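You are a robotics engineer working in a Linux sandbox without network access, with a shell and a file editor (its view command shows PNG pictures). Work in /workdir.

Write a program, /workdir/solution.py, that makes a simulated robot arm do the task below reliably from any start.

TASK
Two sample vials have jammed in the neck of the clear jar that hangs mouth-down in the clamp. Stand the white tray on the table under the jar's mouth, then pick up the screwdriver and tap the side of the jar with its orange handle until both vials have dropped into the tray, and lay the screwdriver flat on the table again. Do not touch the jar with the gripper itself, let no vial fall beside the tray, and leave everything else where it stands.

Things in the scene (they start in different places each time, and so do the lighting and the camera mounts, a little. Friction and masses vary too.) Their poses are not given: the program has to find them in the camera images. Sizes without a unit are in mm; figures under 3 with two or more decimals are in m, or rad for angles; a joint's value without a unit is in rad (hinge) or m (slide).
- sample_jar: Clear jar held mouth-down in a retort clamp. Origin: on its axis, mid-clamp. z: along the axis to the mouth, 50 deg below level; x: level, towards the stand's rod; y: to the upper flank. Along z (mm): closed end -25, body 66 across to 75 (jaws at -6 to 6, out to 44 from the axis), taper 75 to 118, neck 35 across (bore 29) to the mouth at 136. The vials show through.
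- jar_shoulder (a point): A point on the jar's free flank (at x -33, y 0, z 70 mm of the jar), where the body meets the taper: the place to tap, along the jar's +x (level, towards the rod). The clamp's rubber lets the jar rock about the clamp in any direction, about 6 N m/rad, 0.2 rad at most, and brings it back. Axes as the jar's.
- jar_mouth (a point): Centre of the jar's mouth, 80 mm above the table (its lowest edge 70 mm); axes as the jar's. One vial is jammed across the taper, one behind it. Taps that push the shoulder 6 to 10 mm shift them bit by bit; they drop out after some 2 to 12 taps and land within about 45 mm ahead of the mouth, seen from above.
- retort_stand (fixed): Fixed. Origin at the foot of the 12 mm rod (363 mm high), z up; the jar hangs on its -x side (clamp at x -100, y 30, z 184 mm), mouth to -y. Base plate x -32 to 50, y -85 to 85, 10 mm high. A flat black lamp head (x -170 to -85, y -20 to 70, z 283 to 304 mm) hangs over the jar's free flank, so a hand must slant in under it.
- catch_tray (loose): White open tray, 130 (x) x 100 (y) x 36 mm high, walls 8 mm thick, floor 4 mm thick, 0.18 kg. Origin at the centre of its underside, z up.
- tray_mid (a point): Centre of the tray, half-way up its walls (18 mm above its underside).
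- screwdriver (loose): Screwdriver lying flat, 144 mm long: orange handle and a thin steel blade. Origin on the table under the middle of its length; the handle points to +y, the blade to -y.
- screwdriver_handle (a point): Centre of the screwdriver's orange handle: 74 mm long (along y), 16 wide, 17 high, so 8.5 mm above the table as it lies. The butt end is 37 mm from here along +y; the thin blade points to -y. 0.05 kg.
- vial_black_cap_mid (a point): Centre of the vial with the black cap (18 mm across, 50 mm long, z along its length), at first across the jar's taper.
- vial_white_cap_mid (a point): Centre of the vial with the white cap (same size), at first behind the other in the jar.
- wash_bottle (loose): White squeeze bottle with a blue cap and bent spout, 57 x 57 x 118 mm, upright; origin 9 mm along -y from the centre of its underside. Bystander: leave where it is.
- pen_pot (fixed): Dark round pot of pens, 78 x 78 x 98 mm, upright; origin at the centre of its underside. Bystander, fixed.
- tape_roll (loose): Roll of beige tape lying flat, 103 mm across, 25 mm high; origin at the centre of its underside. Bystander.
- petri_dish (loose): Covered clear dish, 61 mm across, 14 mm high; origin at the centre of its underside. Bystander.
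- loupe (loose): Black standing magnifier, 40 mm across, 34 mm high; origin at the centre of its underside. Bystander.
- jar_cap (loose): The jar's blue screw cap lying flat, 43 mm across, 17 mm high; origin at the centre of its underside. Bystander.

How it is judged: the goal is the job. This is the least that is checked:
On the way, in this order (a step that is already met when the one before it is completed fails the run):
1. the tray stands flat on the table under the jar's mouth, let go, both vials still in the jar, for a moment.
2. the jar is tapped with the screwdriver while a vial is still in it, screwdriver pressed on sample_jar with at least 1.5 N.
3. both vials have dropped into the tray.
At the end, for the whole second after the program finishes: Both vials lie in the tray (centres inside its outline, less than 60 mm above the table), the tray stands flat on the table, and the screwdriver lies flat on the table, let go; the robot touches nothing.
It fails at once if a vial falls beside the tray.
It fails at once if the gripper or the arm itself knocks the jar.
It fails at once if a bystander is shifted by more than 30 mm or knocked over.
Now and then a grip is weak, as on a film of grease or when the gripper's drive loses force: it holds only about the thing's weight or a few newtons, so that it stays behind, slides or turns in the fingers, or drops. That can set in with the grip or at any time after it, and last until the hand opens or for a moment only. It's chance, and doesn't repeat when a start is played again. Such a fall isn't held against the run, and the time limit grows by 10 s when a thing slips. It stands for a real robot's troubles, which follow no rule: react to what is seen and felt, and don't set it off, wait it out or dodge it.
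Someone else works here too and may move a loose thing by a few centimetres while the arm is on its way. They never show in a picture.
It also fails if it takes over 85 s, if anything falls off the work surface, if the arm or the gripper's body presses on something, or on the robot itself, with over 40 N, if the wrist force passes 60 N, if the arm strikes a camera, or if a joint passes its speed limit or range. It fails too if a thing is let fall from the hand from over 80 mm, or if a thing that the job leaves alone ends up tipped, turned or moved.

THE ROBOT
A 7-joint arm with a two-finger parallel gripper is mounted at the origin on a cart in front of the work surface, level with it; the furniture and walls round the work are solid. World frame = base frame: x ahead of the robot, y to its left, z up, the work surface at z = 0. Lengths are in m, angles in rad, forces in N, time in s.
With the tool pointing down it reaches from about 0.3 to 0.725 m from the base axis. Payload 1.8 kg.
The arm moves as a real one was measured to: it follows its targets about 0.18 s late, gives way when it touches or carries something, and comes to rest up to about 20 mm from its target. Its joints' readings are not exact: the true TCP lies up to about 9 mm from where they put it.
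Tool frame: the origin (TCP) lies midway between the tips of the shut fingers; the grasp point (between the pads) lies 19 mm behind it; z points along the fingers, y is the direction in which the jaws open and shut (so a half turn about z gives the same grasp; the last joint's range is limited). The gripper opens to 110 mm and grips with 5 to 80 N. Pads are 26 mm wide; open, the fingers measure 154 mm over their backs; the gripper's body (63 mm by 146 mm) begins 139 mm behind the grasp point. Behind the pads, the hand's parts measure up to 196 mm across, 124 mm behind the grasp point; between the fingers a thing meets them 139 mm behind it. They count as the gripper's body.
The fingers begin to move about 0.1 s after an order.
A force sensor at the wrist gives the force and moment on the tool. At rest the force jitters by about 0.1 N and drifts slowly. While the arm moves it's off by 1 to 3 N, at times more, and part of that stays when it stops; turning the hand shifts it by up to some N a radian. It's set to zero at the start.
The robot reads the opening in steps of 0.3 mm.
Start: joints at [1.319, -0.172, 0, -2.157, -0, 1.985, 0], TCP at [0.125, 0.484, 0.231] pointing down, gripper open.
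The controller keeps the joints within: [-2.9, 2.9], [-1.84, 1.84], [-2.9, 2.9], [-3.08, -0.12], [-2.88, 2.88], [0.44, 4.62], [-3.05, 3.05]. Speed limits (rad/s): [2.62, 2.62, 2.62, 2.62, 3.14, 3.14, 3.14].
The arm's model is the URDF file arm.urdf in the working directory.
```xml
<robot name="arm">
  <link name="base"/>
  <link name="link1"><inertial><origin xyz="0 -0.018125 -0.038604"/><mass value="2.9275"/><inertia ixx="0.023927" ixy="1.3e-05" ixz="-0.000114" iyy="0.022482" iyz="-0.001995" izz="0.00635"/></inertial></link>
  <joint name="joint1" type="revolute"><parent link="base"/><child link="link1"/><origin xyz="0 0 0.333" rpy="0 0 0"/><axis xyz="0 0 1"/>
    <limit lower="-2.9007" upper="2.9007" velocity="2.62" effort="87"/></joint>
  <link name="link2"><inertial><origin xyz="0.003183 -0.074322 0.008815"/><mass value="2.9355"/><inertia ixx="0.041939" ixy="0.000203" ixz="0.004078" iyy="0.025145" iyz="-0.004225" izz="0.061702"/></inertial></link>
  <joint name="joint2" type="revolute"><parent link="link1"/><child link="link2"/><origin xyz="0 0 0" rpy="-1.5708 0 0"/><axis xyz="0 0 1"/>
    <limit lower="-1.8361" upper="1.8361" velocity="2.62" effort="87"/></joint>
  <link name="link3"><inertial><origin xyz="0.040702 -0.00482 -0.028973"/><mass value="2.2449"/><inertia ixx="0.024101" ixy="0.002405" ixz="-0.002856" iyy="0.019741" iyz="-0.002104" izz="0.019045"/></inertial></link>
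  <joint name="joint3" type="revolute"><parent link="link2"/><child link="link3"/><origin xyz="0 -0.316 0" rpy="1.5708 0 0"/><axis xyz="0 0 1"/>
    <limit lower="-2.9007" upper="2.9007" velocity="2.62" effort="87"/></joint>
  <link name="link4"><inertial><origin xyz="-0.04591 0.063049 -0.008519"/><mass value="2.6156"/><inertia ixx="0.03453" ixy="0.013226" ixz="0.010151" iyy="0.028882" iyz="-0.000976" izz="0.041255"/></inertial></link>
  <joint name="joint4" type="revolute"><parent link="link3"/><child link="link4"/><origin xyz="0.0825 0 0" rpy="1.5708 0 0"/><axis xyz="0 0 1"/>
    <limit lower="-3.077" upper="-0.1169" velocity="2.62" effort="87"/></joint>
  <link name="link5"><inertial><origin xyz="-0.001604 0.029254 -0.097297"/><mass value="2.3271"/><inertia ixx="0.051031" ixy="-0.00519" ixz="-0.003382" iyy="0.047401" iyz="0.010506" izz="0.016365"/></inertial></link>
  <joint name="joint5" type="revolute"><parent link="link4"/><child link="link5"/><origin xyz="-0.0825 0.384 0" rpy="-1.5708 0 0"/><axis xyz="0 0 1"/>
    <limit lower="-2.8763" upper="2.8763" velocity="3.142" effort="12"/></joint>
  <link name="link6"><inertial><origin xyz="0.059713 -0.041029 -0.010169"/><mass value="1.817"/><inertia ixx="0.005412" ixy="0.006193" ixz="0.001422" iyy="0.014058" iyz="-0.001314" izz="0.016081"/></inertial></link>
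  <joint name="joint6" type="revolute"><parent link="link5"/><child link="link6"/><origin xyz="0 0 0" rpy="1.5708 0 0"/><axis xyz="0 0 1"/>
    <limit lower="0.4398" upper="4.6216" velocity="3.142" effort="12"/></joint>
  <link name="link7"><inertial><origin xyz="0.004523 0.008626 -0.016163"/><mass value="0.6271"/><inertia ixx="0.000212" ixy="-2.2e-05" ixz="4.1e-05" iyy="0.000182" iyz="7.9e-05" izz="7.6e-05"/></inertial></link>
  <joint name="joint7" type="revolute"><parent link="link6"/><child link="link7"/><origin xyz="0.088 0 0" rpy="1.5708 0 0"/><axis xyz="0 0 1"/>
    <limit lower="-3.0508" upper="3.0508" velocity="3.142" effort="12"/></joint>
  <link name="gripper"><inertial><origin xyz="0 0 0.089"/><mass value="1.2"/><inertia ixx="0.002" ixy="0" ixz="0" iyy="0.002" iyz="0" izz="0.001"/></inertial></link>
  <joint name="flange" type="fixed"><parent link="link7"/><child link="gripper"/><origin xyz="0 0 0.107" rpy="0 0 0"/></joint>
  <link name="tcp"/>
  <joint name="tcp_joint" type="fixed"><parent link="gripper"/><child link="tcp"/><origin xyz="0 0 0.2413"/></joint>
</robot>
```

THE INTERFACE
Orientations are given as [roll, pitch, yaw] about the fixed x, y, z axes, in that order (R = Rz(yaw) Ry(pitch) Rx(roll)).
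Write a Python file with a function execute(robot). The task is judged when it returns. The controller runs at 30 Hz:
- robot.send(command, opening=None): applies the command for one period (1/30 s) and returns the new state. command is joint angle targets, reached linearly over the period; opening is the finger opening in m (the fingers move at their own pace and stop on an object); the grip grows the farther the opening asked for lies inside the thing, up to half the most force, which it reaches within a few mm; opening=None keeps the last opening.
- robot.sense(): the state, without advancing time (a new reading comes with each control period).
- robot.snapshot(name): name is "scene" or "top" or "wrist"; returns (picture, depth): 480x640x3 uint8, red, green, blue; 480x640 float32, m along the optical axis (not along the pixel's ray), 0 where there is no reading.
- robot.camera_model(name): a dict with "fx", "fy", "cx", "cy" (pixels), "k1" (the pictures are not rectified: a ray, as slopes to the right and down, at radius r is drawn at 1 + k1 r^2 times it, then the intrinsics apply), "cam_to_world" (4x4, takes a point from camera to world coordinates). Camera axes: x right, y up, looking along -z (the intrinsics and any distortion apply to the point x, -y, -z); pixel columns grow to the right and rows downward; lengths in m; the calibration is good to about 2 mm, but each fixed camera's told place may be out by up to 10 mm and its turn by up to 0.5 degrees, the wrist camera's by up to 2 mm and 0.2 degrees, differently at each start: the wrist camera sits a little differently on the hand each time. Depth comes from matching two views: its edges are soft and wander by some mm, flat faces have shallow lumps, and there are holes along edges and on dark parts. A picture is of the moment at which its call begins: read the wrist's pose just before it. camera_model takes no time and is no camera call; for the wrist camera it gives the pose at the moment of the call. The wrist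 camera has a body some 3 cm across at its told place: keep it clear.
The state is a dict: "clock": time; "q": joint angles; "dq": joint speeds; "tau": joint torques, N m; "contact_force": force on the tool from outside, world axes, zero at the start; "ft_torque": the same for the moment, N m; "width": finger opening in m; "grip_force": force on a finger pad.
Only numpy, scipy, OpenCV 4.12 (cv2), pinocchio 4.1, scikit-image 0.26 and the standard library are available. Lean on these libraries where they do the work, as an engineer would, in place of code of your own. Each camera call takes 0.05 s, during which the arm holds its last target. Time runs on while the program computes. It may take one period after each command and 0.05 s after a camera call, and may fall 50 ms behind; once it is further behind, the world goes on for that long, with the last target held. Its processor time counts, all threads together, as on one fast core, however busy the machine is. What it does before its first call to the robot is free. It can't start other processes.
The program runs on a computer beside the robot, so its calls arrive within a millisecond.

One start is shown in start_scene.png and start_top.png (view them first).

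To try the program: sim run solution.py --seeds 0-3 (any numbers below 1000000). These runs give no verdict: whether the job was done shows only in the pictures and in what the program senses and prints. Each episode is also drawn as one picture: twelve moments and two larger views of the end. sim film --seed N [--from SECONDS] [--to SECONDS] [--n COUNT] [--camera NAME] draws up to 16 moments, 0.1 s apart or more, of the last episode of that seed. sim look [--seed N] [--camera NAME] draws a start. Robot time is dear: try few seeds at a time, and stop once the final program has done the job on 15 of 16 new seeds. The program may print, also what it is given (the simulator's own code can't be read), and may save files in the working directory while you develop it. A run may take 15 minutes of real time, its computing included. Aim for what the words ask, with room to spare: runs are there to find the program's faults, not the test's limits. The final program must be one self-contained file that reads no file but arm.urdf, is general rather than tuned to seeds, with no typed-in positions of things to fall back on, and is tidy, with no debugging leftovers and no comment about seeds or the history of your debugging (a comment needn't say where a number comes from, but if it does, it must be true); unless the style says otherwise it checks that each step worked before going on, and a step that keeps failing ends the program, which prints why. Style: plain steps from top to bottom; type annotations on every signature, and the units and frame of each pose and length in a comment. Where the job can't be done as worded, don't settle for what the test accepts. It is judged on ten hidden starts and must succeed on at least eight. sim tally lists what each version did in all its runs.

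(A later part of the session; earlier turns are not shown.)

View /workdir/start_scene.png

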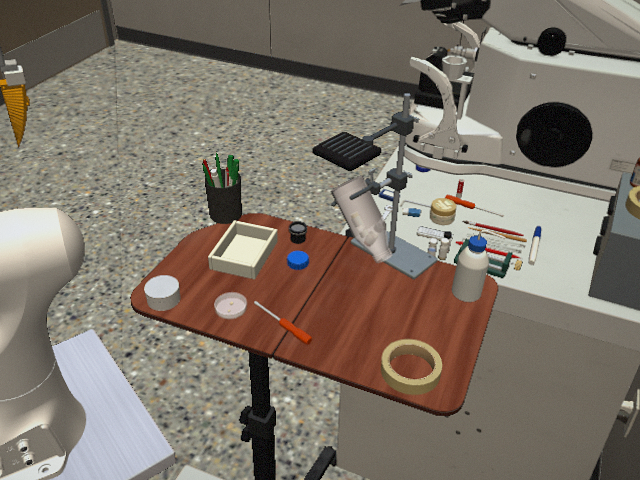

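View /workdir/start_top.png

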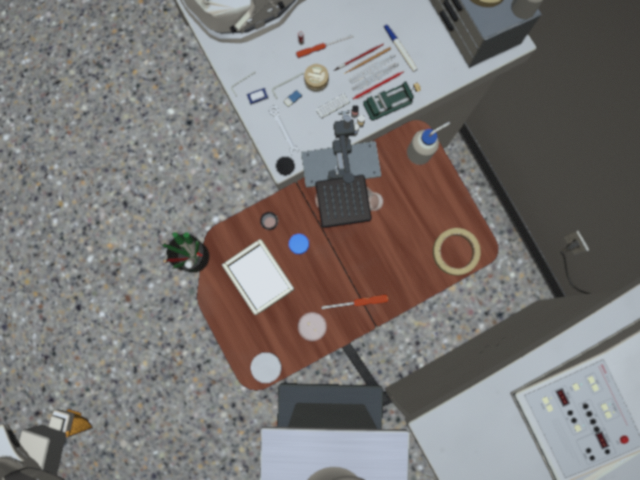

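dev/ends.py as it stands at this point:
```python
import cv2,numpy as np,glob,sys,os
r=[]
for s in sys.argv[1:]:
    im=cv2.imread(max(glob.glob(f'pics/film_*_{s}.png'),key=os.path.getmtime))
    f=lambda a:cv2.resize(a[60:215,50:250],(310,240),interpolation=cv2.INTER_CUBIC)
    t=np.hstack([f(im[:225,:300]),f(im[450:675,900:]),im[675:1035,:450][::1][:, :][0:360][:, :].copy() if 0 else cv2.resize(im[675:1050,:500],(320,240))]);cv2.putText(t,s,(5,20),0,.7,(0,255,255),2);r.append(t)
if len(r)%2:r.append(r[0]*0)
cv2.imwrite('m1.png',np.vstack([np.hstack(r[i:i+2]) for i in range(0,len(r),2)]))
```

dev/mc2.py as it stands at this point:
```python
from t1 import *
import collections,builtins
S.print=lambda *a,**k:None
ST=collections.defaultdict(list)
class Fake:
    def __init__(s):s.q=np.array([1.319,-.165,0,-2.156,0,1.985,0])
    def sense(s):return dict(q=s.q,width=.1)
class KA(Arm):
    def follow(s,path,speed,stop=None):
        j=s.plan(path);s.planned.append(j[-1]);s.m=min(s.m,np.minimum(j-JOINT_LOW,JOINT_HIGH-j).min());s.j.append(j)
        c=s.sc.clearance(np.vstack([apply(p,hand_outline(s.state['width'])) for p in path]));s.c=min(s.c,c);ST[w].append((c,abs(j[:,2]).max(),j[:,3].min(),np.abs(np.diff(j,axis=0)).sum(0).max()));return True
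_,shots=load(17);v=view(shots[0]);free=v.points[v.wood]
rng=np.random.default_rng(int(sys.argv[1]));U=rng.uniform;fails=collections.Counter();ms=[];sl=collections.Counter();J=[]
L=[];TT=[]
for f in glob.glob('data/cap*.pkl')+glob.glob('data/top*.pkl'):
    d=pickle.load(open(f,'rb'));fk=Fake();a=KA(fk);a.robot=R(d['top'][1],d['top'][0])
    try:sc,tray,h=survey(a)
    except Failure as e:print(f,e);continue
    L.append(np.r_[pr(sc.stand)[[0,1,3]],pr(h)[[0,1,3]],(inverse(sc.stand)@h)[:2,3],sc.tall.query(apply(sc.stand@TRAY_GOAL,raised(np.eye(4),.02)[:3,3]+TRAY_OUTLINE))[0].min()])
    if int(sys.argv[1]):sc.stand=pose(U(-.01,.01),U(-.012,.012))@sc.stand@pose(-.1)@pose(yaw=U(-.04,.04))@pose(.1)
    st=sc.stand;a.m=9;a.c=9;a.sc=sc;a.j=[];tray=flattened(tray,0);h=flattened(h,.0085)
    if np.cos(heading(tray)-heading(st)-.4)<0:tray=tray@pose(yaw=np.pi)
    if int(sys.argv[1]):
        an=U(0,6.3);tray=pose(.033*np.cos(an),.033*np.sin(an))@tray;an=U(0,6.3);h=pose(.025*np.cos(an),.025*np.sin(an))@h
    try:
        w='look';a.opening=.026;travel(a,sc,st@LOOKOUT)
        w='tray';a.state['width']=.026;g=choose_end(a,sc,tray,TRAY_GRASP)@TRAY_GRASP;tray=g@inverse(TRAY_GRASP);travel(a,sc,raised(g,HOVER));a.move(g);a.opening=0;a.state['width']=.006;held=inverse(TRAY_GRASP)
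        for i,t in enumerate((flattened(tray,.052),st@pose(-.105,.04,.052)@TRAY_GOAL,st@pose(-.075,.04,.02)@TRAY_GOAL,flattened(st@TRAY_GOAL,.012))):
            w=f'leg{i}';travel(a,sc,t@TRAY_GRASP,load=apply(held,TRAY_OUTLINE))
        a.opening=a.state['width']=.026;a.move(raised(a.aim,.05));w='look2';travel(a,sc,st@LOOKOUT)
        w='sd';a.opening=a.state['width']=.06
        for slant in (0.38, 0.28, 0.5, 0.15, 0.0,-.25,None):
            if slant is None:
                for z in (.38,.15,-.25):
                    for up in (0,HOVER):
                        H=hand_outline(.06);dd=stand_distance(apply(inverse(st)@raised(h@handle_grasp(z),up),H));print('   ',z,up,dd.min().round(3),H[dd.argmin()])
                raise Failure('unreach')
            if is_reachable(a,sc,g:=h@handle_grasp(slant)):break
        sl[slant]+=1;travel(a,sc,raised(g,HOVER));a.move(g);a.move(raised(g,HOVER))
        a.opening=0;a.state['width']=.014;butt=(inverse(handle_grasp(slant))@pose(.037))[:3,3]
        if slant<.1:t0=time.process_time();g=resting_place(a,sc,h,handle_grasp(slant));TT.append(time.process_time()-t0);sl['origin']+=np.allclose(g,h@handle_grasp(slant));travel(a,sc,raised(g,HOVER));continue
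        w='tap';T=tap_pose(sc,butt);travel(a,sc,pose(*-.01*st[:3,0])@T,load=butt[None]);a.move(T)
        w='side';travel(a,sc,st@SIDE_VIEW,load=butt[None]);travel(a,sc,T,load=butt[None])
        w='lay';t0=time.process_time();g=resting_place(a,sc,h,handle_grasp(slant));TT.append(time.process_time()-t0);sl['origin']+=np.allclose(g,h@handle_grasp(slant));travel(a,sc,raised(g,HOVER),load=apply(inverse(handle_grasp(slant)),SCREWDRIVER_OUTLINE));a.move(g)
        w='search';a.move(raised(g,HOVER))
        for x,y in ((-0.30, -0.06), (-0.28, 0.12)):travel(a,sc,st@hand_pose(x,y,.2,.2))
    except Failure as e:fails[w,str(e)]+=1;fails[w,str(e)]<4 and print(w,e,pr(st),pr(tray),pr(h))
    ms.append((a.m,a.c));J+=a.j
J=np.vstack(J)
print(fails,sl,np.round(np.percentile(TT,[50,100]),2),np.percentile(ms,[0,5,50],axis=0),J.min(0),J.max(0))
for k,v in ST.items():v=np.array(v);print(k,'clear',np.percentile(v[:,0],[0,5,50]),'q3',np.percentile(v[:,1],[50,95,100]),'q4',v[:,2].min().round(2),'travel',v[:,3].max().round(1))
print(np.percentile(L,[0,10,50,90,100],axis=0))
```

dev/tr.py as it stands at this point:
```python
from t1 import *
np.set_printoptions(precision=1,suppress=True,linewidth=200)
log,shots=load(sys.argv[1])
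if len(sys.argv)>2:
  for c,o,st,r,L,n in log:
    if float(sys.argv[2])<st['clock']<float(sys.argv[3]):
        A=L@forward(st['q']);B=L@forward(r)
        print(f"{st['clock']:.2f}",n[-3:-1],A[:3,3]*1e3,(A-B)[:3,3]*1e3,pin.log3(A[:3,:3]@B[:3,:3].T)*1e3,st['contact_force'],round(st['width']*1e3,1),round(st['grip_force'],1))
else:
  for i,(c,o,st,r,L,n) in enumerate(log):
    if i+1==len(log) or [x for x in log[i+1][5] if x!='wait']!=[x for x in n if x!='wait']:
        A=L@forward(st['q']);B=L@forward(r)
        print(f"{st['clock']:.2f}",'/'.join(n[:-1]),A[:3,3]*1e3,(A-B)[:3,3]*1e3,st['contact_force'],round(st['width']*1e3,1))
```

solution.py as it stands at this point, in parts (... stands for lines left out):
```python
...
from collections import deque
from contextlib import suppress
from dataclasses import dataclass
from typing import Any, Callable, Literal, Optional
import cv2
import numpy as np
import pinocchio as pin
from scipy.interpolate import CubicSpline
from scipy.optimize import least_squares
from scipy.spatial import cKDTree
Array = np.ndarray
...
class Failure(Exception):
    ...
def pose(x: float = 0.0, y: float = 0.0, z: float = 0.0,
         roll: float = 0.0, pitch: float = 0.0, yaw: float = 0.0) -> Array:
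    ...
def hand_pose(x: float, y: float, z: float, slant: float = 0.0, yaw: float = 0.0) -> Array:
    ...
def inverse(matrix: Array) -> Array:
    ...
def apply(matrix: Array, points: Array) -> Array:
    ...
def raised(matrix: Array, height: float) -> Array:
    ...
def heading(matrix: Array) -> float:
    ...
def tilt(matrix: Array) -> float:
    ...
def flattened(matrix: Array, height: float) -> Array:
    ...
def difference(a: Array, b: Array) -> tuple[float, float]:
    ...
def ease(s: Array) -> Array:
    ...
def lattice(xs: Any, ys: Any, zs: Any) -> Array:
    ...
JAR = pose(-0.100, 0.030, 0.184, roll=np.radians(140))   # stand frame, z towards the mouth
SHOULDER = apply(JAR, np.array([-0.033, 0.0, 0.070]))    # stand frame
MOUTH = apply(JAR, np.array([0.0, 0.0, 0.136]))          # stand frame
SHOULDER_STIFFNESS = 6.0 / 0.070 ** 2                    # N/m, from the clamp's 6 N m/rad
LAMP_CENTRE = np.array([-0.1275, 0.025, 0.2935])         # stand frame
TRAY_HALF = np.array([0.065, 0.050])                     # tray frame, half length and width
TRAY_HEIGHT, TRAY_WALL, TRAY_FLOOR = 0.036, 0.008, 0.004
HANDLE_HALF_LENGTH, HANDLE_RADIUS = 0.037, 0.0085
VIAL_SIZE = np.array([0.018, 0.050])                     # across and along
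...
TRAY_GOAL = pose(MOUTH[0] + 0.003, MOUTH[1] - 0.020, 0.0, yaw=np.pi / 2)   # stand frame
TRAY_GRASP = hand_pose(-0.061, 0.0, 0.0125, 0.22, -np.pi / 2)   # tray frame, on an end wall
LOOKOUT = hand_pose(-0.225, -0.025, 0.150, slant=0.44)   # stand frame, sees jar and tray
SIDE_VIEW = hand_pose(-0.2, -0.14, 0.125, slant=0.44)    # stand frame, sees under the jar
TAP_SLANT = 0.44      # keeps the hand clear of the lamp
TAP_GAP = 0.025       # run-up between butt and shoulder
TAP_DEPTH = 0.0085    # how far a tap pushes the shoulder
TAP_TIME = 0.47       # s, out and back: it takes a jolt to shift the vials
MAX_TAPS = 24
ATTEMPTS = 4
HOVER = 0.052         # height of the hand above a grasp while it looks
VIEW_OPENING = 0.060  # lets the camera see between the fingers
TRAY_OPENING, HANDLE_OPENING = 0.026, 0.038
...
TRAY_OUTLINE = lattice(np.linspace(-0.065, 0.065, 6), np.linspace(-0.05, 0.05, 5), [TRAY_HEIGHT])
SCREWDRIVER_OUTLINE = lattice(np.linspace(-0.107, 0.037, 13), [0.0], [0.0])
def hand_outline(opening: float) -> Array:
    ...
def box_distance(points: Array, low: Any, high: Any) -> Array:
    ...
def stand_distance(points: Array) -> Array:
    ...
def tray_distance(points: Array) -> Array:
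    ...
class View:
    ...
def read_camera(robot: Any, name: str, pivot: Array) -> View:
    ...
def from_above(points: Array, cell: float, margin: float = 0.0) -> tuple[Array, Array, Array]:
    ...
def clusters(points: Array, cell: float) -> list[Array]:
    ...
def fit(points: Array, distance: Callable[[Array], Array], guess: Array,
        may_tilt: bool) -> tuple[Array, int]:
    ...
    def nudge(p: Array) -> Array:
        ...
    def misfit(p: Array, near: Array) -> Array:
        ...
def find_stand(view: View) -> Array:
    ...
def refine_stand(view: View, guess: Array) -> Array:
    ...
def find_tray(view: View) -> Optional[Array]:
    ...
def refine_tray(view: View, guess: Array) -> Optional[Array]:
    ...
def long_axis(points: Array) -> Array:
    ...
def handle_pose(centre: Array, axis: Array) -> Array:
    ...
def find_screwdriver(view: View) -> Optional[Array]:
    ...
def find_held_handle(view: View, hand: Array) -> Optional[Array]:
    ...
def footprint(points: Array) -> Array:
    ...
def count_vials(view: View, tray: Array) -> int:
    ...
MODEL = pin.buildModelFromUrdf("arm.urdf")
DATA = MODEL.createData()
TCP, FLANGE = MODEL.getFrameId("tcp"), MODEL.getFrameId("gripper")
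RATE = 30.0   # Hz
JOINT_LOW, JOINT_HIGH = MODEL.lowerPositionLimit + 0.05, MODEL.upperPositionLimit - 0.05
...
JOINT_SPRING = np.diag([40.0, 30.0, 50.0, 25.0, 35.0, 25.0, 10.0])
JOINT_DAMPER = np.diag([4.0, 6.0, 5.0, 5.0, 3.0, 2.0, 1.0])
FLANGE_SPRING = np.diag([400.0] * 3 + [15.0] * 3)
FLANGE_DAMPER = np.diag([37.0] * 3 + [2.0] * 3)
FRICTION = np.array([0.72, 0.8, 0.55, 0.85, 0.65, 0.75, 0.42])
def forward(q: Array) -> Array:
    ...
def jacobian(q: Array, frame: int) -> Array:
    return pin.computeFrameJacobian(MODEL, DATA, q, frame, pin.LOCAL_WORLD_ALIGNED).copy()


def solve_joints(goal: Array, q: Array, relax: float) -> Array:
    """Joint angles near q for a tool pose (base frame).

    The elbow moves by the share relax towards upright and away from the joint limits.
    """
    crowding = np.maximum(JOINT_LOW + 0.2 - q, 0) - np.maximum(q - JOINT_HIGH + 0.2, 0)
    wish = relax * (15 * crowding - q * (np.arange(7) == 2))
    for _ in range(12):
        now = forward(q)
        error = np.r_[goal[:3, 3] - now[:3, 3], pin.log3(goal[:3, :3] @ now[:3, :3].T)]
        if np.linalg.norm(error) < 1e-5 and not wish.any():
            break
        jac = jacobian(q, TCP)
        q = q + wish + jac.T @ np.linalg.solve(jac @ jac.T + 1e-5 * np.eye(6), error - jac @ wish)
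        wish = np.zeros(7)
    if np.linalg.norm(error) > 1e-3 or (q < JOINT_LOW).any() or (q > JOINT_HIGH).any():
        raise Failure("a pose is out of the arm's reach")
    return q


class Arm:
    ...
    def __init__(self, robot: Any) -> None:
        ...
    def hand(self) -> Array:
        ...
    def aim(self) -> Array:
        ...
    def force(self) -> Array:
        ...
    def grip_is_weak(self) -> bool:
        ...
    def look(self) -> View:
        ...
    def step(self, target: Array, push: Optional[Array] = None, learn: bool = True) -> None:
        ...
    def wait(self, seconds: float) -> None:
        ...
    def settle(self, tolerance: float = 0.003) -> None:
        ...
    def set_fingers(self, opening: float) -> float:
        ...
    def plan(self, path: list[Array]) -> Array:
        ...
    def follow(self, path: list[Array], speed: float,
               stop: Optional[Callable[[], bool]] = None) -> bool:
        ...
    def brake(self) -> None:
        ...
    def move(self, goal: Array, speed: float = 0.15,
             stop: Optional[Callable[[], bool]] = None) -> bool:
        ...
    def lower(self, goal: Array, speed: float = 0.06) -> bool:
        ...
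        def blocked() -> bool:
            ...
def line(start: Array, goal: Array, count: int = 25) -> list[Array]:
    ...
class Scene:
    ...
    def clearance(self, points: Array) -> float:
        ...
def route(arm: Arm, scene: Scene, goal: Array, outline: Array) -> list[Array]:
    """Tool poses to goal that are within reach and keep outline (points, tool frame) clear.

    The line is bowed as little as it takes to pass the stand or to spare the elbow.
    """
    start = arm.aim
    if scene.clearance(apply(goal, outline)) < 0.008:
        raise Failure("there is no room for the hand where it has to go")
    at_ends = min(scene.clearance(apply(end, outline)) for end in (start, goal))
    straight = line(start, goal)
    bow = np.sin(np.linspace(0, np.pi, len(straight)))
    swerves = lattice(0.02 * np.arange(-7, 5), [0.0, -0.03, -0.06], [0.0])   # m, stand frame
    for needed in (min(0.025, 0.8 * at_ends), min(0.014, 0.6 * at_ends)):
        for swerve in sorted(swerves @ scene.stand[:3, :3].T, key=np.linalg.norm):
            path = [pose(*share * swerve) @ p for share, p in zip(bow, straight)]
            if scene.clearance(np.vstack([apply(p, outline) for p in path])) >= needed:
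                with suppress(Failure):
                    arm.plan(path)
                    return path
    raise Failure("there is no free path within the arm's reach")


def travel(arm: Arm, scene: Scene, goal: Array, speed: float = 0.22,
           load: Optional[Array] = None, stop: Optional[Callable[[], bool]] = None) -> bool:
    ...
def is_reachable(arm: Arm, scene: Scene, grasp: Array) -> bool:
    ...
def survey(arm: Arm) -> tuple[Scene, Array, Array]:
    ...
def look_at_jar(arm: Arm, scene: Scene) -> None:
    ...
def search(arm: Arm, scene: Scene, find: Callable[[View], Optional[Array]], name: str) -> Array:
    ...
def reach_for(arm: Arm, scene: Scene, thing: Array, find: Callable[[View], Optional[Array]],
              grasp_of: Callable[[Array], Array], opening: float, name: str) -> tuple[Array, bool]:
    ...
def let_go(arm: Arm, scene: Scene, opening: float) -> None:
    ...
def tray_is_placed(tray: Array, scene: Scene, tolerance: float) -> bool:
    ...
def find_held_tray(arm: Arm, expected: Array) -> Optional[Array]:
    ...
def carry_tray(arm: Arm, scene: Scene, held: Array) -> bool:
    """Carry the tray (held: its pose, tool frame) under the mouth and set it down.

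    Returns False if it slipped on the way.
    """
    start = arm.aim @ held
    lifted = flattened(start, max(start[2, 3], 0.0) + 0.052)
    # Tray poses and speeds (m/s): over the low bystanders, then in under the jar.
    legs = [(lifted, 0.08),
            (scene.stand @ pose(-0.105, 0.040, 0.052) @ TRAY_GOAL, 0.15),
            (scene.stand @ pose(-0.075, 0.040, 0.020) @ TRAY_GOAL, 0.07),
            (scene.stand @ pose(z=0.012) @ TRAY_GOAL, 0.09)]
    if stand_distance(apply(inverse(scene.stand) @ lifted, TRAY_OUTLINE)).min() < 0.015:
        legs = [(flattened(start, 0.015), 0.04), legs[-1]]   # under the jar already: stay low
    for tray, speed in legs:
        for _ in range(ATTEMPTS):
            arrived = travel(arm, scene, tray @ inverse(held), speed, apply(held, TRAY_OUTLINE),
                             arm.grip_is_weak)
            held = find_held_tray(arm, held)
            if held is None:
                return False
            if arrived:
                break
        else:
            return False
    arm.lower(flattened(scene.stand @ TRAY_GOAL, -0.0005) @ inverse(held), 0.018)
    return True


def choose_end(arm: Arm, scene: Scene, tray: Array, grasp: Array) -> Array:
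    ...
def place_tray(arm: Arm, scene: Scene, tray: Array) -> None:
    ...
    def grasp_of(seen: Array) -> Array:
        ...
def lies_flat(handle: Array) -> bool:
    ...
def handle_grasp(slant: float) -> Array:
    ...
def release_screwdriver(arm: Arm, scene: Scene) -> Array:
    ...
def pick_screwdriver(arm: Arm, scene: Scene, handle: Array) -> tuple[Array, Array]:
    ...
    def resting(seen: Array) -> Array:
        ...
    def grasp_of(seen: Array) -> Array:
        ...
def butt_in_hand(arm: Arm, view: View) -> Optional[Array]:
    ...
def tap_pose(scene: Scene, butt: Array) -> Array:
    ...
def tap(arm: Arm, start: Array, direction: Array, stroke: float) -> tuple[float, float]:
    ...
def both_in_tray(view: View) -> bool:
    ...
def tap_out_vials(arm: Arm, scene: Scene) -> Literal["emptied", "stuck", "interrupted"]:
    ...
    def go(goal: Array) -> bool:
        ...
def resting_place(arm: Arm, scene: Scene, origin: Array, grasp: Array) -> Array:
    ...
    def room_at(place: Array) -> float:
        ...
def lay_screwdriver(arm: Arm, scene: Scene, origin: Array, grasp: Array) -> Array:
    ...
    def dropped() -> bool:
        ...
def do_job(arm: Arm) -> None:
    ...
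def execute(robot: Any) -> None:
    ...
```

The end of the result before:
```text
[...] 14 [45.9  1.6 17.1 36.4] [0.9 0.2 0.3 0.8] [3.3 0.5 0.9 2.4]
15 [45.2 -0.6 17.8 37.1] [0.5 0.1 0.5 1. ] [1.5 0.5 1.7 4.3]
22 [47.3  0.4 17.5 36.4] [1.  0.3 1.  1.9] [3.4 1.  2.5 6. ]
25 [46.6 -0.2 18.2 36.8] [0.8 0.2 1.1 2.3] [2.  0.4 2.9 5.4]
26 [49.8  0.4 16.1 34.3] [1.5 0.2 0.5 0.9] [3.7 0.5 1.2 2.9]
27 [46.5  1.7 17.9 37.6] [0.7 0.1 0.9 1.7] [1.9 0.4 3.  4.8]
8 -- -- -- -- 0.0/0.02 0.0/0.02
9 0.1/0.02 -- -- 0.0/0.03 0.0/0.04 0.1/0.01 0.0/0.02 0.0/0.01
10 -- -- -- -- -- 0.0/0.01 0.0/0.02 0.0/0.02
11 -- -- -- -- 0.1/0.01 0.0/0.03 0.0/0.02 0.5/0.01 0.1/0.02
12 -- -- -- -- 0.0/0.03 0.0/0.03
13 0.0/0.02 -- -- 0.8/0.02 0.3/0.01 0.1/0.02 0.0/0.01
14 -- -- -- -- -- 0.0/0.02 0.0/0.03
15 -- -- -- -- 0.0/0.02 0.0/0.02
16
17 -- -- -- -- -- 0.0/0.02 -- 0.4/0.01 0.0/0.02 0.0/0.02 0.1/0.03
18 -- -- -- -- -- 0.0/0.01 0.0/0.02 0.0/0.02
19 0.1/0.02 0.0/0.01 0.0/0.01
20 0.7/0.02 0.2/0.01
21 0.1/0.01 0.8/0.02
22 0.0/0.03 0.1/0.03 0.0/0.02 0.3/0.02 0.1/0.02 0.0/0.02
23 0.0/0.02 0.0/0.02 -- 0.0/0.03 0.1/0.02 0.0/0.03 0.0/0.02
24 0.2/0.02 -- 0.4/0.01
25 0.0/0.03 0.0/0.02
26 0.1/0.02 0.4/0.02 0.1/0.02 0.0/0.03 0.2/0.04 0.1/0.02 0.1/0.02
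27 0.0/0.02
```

```bash
cd /workdir; python - <<'E'
s=open('solution.py').read()
def rep(a,b):
    global s
    assert a in s,a
    s=s.replace(a,b)
rep('''    if scene.clearance(apply(goal, outline)) < 0.008:
        raise Failure("there is no room for the hand where it has to go")
    at_ends = min(scene.clearance(apply(end, outline)) for end in (start, goal))
''','''    at_start, at_goal = (scene.clearance(apply(end, outline)) for end in (start, goal))
    if at_goal < min(0.008, at_start - 0.005):
        raise Failure("there is no room for the hand where it has to go")
    at_ends = min(at_start, at_goal)
''')
rep("(min(0.025, 0.8 * at_ends), min(0.014, 0.6 * at_ends))","(min(0.025, at_ends - 0.003), min(0.014, at_ends - 0.006))")
open('solution.py','w').write(s)
t=open('dev/mc2.py').read()
t=t.replace("                for z in (.38,.15,-.25):\n","                for z in (.38,.15,-.25):\n                    gg=h@handle_grasp(z);hv=raised(gg,HOVER)\n                    try:print('   J',a.plan(route(a,sc,hv,hand_outline(.06))+line(hv,gg,5))[-1])\n                    except Failure as e:print('   J',e)\n")
open('dev/mc2.py','w').write(t)
E
export OMP_NUM_THREADS=1; (for i in 1 2 4 5; do python dev/mc2.py $i | head -n -18  >o$i & done; wait); cat o?; rm o?
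```

```text
   J a pose is out of the arm's reach
    0.38 0 0.034 [ 0.05 -0.05 -0.28]
    0.38 0.052 0.009 [ 0.032 -0.075 -0.24 ]
   J [-0.546  0.039  0.391 -2.614 -0.351  2.689  1.452]
    0.15 0 0.037 [ 0.032 -0.075 -0.24 ]
    0.15 0.052 0.009 [-0.032 -0.075 -0.24 ]
   J [-0.401  0.162  0.085 -2.391  0.285  2.391  0.753]
    -0.25 0 0.039 [-0.032 -0.075 -0.24 ]
    -0.25 0.052 0.015 [-0.032 -0.075 -0.24 ]
sd unreach [ 0.69  -0.013 -0.002  0.336  0.   ] [0.469 0.193 0.    0.632 0.   ] [ 0.45  -0.108  0.009 -1.294  0.   ]
   J a pose is out of the arm's reach
    0.38 0 0.036 [ 0.095 -0.04  -0.24 ]
    0.38 0.052 0.024 [ 0.032 -0.075 -0.24 ]
   J there is no room for the hand where it has to go
    0.15 0 0.02 [ 0.05 -0.05 -0.28]
    0.15 0.052 0.002 [ 0.032 -0.075 -0.24 ]
   J there is no room for the hand where it has to go
    -0.25 0 0.014 [-0.05 -0.05 -0.28]
    -0.25 0.052 -0.005 [-0.032 -0.075 -0.24 ]
sd unreach [ 0.692  0.021 -0.001  0.332  0.   ] [0.483 0.158 0.    0.365 0.   ] [ 0.484 -0.085  0.009 -0.827  0.   ]
Counter({('sd', 'unreach'): 2}) Counter({0.38: 50, 0.28: 2, -0.25: 1, 'origin': 0}) [0.02 0.04] [[0.046 0.002]
 [0.059 0.016]
leg0 there is no room for the hand where it has to go [ 0.711  0.026 -0.001  0.021  0.   ] [0.487 0.214 0.    0.572 0.   ] [ 0.424 -0.125  0.009 -0.802  0.   ]
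   J [-1.754 -0.15   1.699 -2.716 -0.725  2.961  1.494]
    0.38 0 0.032 [ 0.095 -0.04  -0.24 ]
    0.38 0.052 0.021 [ 0.095 -0.04  -0.205]
   J there is no room for the hand where it has to go
    0.15 0 0.014 [ 0.05 -0.05 -0.28]
    0.15 0.052 -0.004 [ 0.032 -0.075 -0.24 ]
   J there is no room for the hand where it has to go
    -0.25 0 0.008 [-0.05 -0.05 -0.28]
    -0.25 0.052 -0.005 [-0.032 -0.075 -0.24 ]
sd unreach [ 0.693  0.014 -0.001  0.303  0.   ] [0.47  0.193 0.    0.365 0.   ] [ 0.484 -0.071  0.009 -0.827  0.   ]
Counter({('leg0', 'there is no room for the hand where it has to go'): 1, ('sd', 'unreach'): 1}) Counter({0.38: 47, -0.25: 4, 0.0: 1, 0.15: 1, 'origin': 0}) [0.03 0.04] [[0.065 0.004]
 [0.069 0.016]
leg0 there is no room for the hand where it has to go [ 0.725  0.033 -0.001  0.034  0.   ] [0.488 0.212 0.    0.572 0.   ] [ 0.425 -0.126  0.009 -0.802  0.   ]
leg0 there is no room for the hand where it has to go [ 0.712  0.032 -0.002  0.126  0.   ] [ 0.463  0.221  0.    -0.033  0.   ] [ 0.446 -0.13   0.009 -1.1    0.   ]
Counter({('leg0', 'there is no room for the hand where it has to go'): 2}) Counter({0.38: 51, 0.15: 1, -0.25: 1, 'origin': 0}) [0.03 0.03] [[0.046 0.001]
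 [0.061 0.016]
   J a pose is out of the arm's reach
    0.38 0 0.03 [ 0.05 -0.05 -0.28]
    0.38 0.052 0.012 [ 0.032 -0.075 -0.24 ]
   J [-0.531  0.037  0.392 -2.615 -0.35   2.686  1.467]
    0.15 0 0.035 [ 0.05 -0.05 -0.28]
    0.15 0.052 0.009 [ 0.032 -0.075 -0.24 ]
   J [-0.39   0.158  0.088 -2.398  0.289  2.396  0.763]
    -0.25 0 0.036 [-0.05 -0.05 -0.28]
    -0.25 0.052 0.012 [-0.032 -0.075 -0.24 ]
sd unreach [ 0.692 -0.016 -0.002  0.386  0.   ] [0.475 0.142 0.    0.632 0.   ] [ 0.45  -0.1    0.009 -1.294  0.   ]
   J a pose is out of the arm's reach
    0.38 0 0.027 [ 0.095 -0.04  -0.24 ]
    0.38 0.052 0.017 [ 0.095 -0.04  -0.205]
   J there is no room for the hand where it has to go
    0.15 0 0.009 [ 0.05 -0.05 -0.28]
    0.15 0.052 -0.004 [ 0.032 -0.075 -0.24 ]
   J there is no room for the hand where it has to go
    -0.25 0 0.004 [-0.05 -0.05 -0.28]
    -0.25 0.052 -0.005 [-0.032 -0.075 -0.24 ]
sd unreach [ 0.691  0.002 -0.002  0.348  0.   ] [0.484 0.168 0.    0.293 0.   ] [ 0.485 -0.08   0.009 -0.841  0.   ]
Counter({('sd', 'unreach'): 2}) Counter({0.38: 51, 0.28: 1, -0.25: 1, 'origin': 0}) [0.02 0.03] [[0.052 0.013]
 [0.059 0.015]
```

```bash
cd /workdir; python - <<'E'
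s=open('solution.py').read()
def rep(a,b):
    global s
    assert a in s,a
    s=s.replace(a,b)
a=s.index('    # Tray poses and speeds');b=s.index('    for tray, speed in legs')
s=s[:a]+'''    # Tray poses and speeds (m/s): over the low bystanders, then in under the jar.
    legs = [(scene.stand @ pose(-0.105, 0.040, 0.052) @ TRAY_GOAL, 0.15),
            (scene.stand @ pose(-0.075, 0.040, 0.020) @ TRAY_GOAL, 0.07),
            (scene.stand @ pose(z=0.012) @ TRAY_GOAL, 0.09)]
    if stand_distance(apply(inverse(scene.stand) @ lifted, TRAY_OUTLINE)).min() < 0.015:
        lifted, legs = flattened(start, 0.015), legs[-1:]   # under the jar already: stay low
    if not arm.move(lifted @ inverse(held), 0.08, arm.grip_is_weak):
        return False
    held = find_held_tray(arm, held)
    if held is None:
        return False
'''+s[b:]
rep('''    if at_goal < min(0.008, at_start - 0.005):''','''    if at_goal < min(0.008, at_start - 0.003):''')
open('solution.py','w').write(s)
t=open('dev/mc2.py').read()
t=t.replace("w=f'leg{i}';travel(","w=f'leg{i}'\n            if i==0:a.move(t@TRAY_GRASP)\n            else:travel(")
t=t.replace("class Fake","""if len(sys.argv)>2:
    import inspect
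    src=inspect.getsource(S.solve_joints).replace('+ 0.2','+ '+sys.argv[2]).replace('15 * crowding - q',sys.argv[3]+' * crowding - '+sys.argv[4]+'*q');exec(src,S.__dict__)
class Fake""",1)
open('dev/mc2.py','w').write(t)
E
export OMP_NUM_THREADS=1; for v in "0.2 15 1" "0.12 15 1" "0.12 25 2" "0.15 8 1" "0.1 40 2"; do echo "== $v"; (for i in 1 2 4 5; do python dev/mc2.py $i $v | grep -E '^Counter|^sd clear' | cut -c1-190 >o$i & done; wait); cat o?; rm o?; done
```

```text
== 0.2 15 1
Counter({('sd', 'unreach'): 2}) Counter({0.38: 50, 0.28: 2, -0.25: 1, 'origin': 0}) [0.03 0.04] [[0.046 0.002]
sd clear [0.015 0.018 0.057] q3 [0.987 1.437 1.54 ] q4 -2.97 travel 3.0
Counter({('sd', 'unreach'): 1}) Counter({0.38: 48, -0.25: 4, 0.0: 1, 0.15: 1, 'origin': 0}) [0.02 0.04] [[0.065 0.003]
sd clear [0.014 0.019 0.057] q3 [0.965 1.452 1.605] q4 -2.96 travel 2.8
Counter() Counter({0.38: 53, 0.15: 1, -0.25: 1, 'origin': 0}) [0.02 0.04] [[0.046 0.001]
sd clear [0.023 0.025 0.054] q3 [1.013 1.479 1.569] q4 -2.97 travel 2.9
Counter({('sd', 'unreach'): 2}) Counter({0.38: 51, 0.28: 1, -0.25: 1, 'origin': 0}) [0.02 0.03] [[0.052 0.013]
sd clear [0.02  0.03  0.054] q3 [0.973 1.45  1.569] q4 -2.97 travel 3.0
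== 0.12 15 1
Counter({('sd', 'unreach'): 2}) Counter({0.38: 50, 0.28: 2, -0.25: 1, 'origin': 0}) [0.03 0.03] [[0.047 0.002]
sd clear [0.015 0.018 0.057] q3 [0.971 1.434 1.54 ] q4 -2.97 travel 3.0
Counter({('sd', 'unreach'): 1}) Counter({0.38: 49, -0.25: 4, 0.0: 1, 'origin': 0}) [0.03 0.04] [[0.065 0.003]
sd clear [0.014 0.019 0.057] q3 [0.972 1.436 1.605] q4 -2.96 travel 3.0
Counter() Counter({0.38: 53, 0.15: 1, -0.25: 1, 'origin': 0}) [0.02 0.04] [[0.045 0.001]
sd clear [0.023 0.025 0.054] q3 [1.012 1.473 1.569] q4 -2.97 travel 3.0
Counter({('sd', 'unreach'): 2}) Counter({0.38: 51, 0.28: 1, -0.25: 1, 'origin': 0}) [0.03 0.03] [[0.05  0.013]
sd clear [0.02  0.03  0.054] q3 [0.957 1.45  1.569] q4 -2.97 travel 3.0
== 0.12 25 2
Counter({('sd', 'unreach'): 1}) Counter({0.38: 51, 0.28: 2, -0.25: 1, 'origin': 0}) [0.02 0.04] [[0.054 0.002]
sd clear [0.015 0.018 0.057] q3 [0.642 0.996 1.182] q4 -2.97 travel 3.1
Counter() Counter({0.38: 51, -0.25: 3, 0.0: 1, 'origin': 0}) [0.03 0.04] [[0.063 0.003]
sd clear [0.016 0.019 0.057] q3 [0.614 0.908 1.061] q4 -2.96 travel 3.2
Counter() Counter({0.38: 53, 0.15: 1, -0.25: 1, 'origin': 0}) [0.02 0.03] [[0.05  0.001]
sd clear [0.023 0.025 0.054] q3 [0.627 0.933 1.211] q4 -2.97 travel 3.2
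Counter({('sd', 'unreach'): 1}) Counter({0.38: 53, -0.25: 1, 'origin': 0}) [0.03 0.03] [[0.034 0.013]
sd clear [0.017 0.023 0.052] q3 [0.624 0.941 1.029] q4 -2.99 travel 3.2
== 0.15 8 1
Counter({('sd', 'unreach'): 2}) Counter({0.38: 50, 0.28: 2, -0.25: 1, 'origin': 0}) [0.03 0.04] [[0.047 0.002]
sd clear [0.015 0.018 0.057] q3 [0.973 1.434 1.54 ] q4 -2.97 travel 3.0
Counter({('sd', 'unreach'): 1}) Counter({0.38: 49, -0.25: 4, 0.0: 1, 'origin': 0}) [0.02 0.04] [[0.065 0.003]
sd clear [0.014 0.019 0.057] q3 [0.976 1.437 1.605] q4 -2.96 travel 3.0
Counter() Counter({0.38: 53, 0.15: 1, -0.25: 1, 'origin': 0}) [0.03 0.03] [[0.045 0.001]
sd clear [0.023 0.025 0.054] q3 [1.011 1.473 1.569] q4 -2.97 travel 3.0
Counter({('sd', 'unreach'): 2}) Counter({0.38: 51, 0.28: 1, -0.25: 1, 'origin': 0}) [0.03 0.03] [[0.05  0.013]
sd clear [0.02  0.03  0.054] q3 [0.959 1.45  1.569] q4 -2.97 travel 3.0
== 0.1 40 2
Counter({('sd', 'unreach'): 1}) Counter({0.38: 51, 0.28: 2, -0.25: 1, 'origin': 0}) [0.02 0.04] [[0.054 0.002]
sd clear [0.015 0.018 0.057] q3 [0.642 0.997 1.181] q4 -2.97 travel 3.1
Counter() Counter({0.38: 51, -0.25: 3, 0.0: 1, 'origin': 0}) [0.02 0.04] [[0.063 0.003]
sd clear [0.016 0.019 0.057] q3 [0.62  0.904 1.056] q4 -2.96 travel 3.2
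Counter() Counter({0.38: 53, 0.15: 1, -0.25: 1, 'origin': 0}) [0.03 0.03] [[0.05  0.001]
sd clear [0.023 0.025 0.054] q3 [0.627 0.933 1.211] q4 -2.97 travel 3.2
Counter({('sd', 'unreach'): 1}) Counter({0.38: 53, -0.25: 1, 'origin': 0}) [0.03 0.04] [[0.034 0.013]
sd clear [0.017 0.023 0.052] q3 [0.623 0.938 1.029] q4 -2.99 travel 3.2
```

```bash
cd /workdir; sed -i 's/JOINT_LOW + 0.2 - q/JOINT_LOW + 0.12 - q/; s/JOINT_HIGH + 0.2, 0/JOINT_HIGH + 0.12, 0/; s/(15 \* crowding - q \*/(25 * crowding - 2 * q */; s/The elbow moves by the share relax towards/The elbow moves, the more the larger relax is, towards/' solution.py; grep -n -A6 "^def solve_joints" solution.py; for s in 201 301 306; do sim run solution.py --seeds $s | grep -v 'drawn\|1 run'; done; python dev/ends.py 201 301 306
```

View /workdir/m1.png

```text
410:def solve_joints(goal: Array, q: Array, relax: float) -> Array:
411-    """Joint angles near q for a tool pose (base frame).
412-
413-    The elbow moves, the more the larger relax is, towards upright and away from the joint limits.
414-    """
415-    crowding = np.maximum(JOINT_LOW + 0.12 - q, 0) - np.maximum(q - JOINT_HIGH + 0.12, 0)
416-    wish = relax * (25 * crowding - 2 * q * (np.arange(7) == 2))
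seed 201: ran (42.86 s, 0.57 s of it while the program computed)
  peaks (forces smoothed over 0.04 s; joint_speed as a share of its limit): {'wrist_N': 7.78, 'joint_speed': 0.65}
  printed:
    The tray slipped.
    Done: both vials are in the tray and the screwdriver lies on the table.
seed 301: ran (46.64 s, 0.69 s of it while the program computed)
  peaks (forces smoothed over 0.04 s; joint_speed as a share of its limit): {'wrist_N': 9.82, 'joint_speed': 0.65}; upsets: ['screwdriver was moved 23 mm at 1.9 s']
  printed:
    Done: both vials are in the tray and the screwdriver lies on the table.
seed 306: ran (52.49 s, 0.76 s of it while the program computed)
  peaks (forces smoothed over 0.04 s; joint_speed as a share of its limit): {'wrist_N': 7.61, 'joint_speed': 0.65}; upsets: ['catch_tray was moved 31 mm at 1.4 s']
  printed:
    The tray slipped.
    Done: both vials are in the tray and the screwdriver lies on the table.
```

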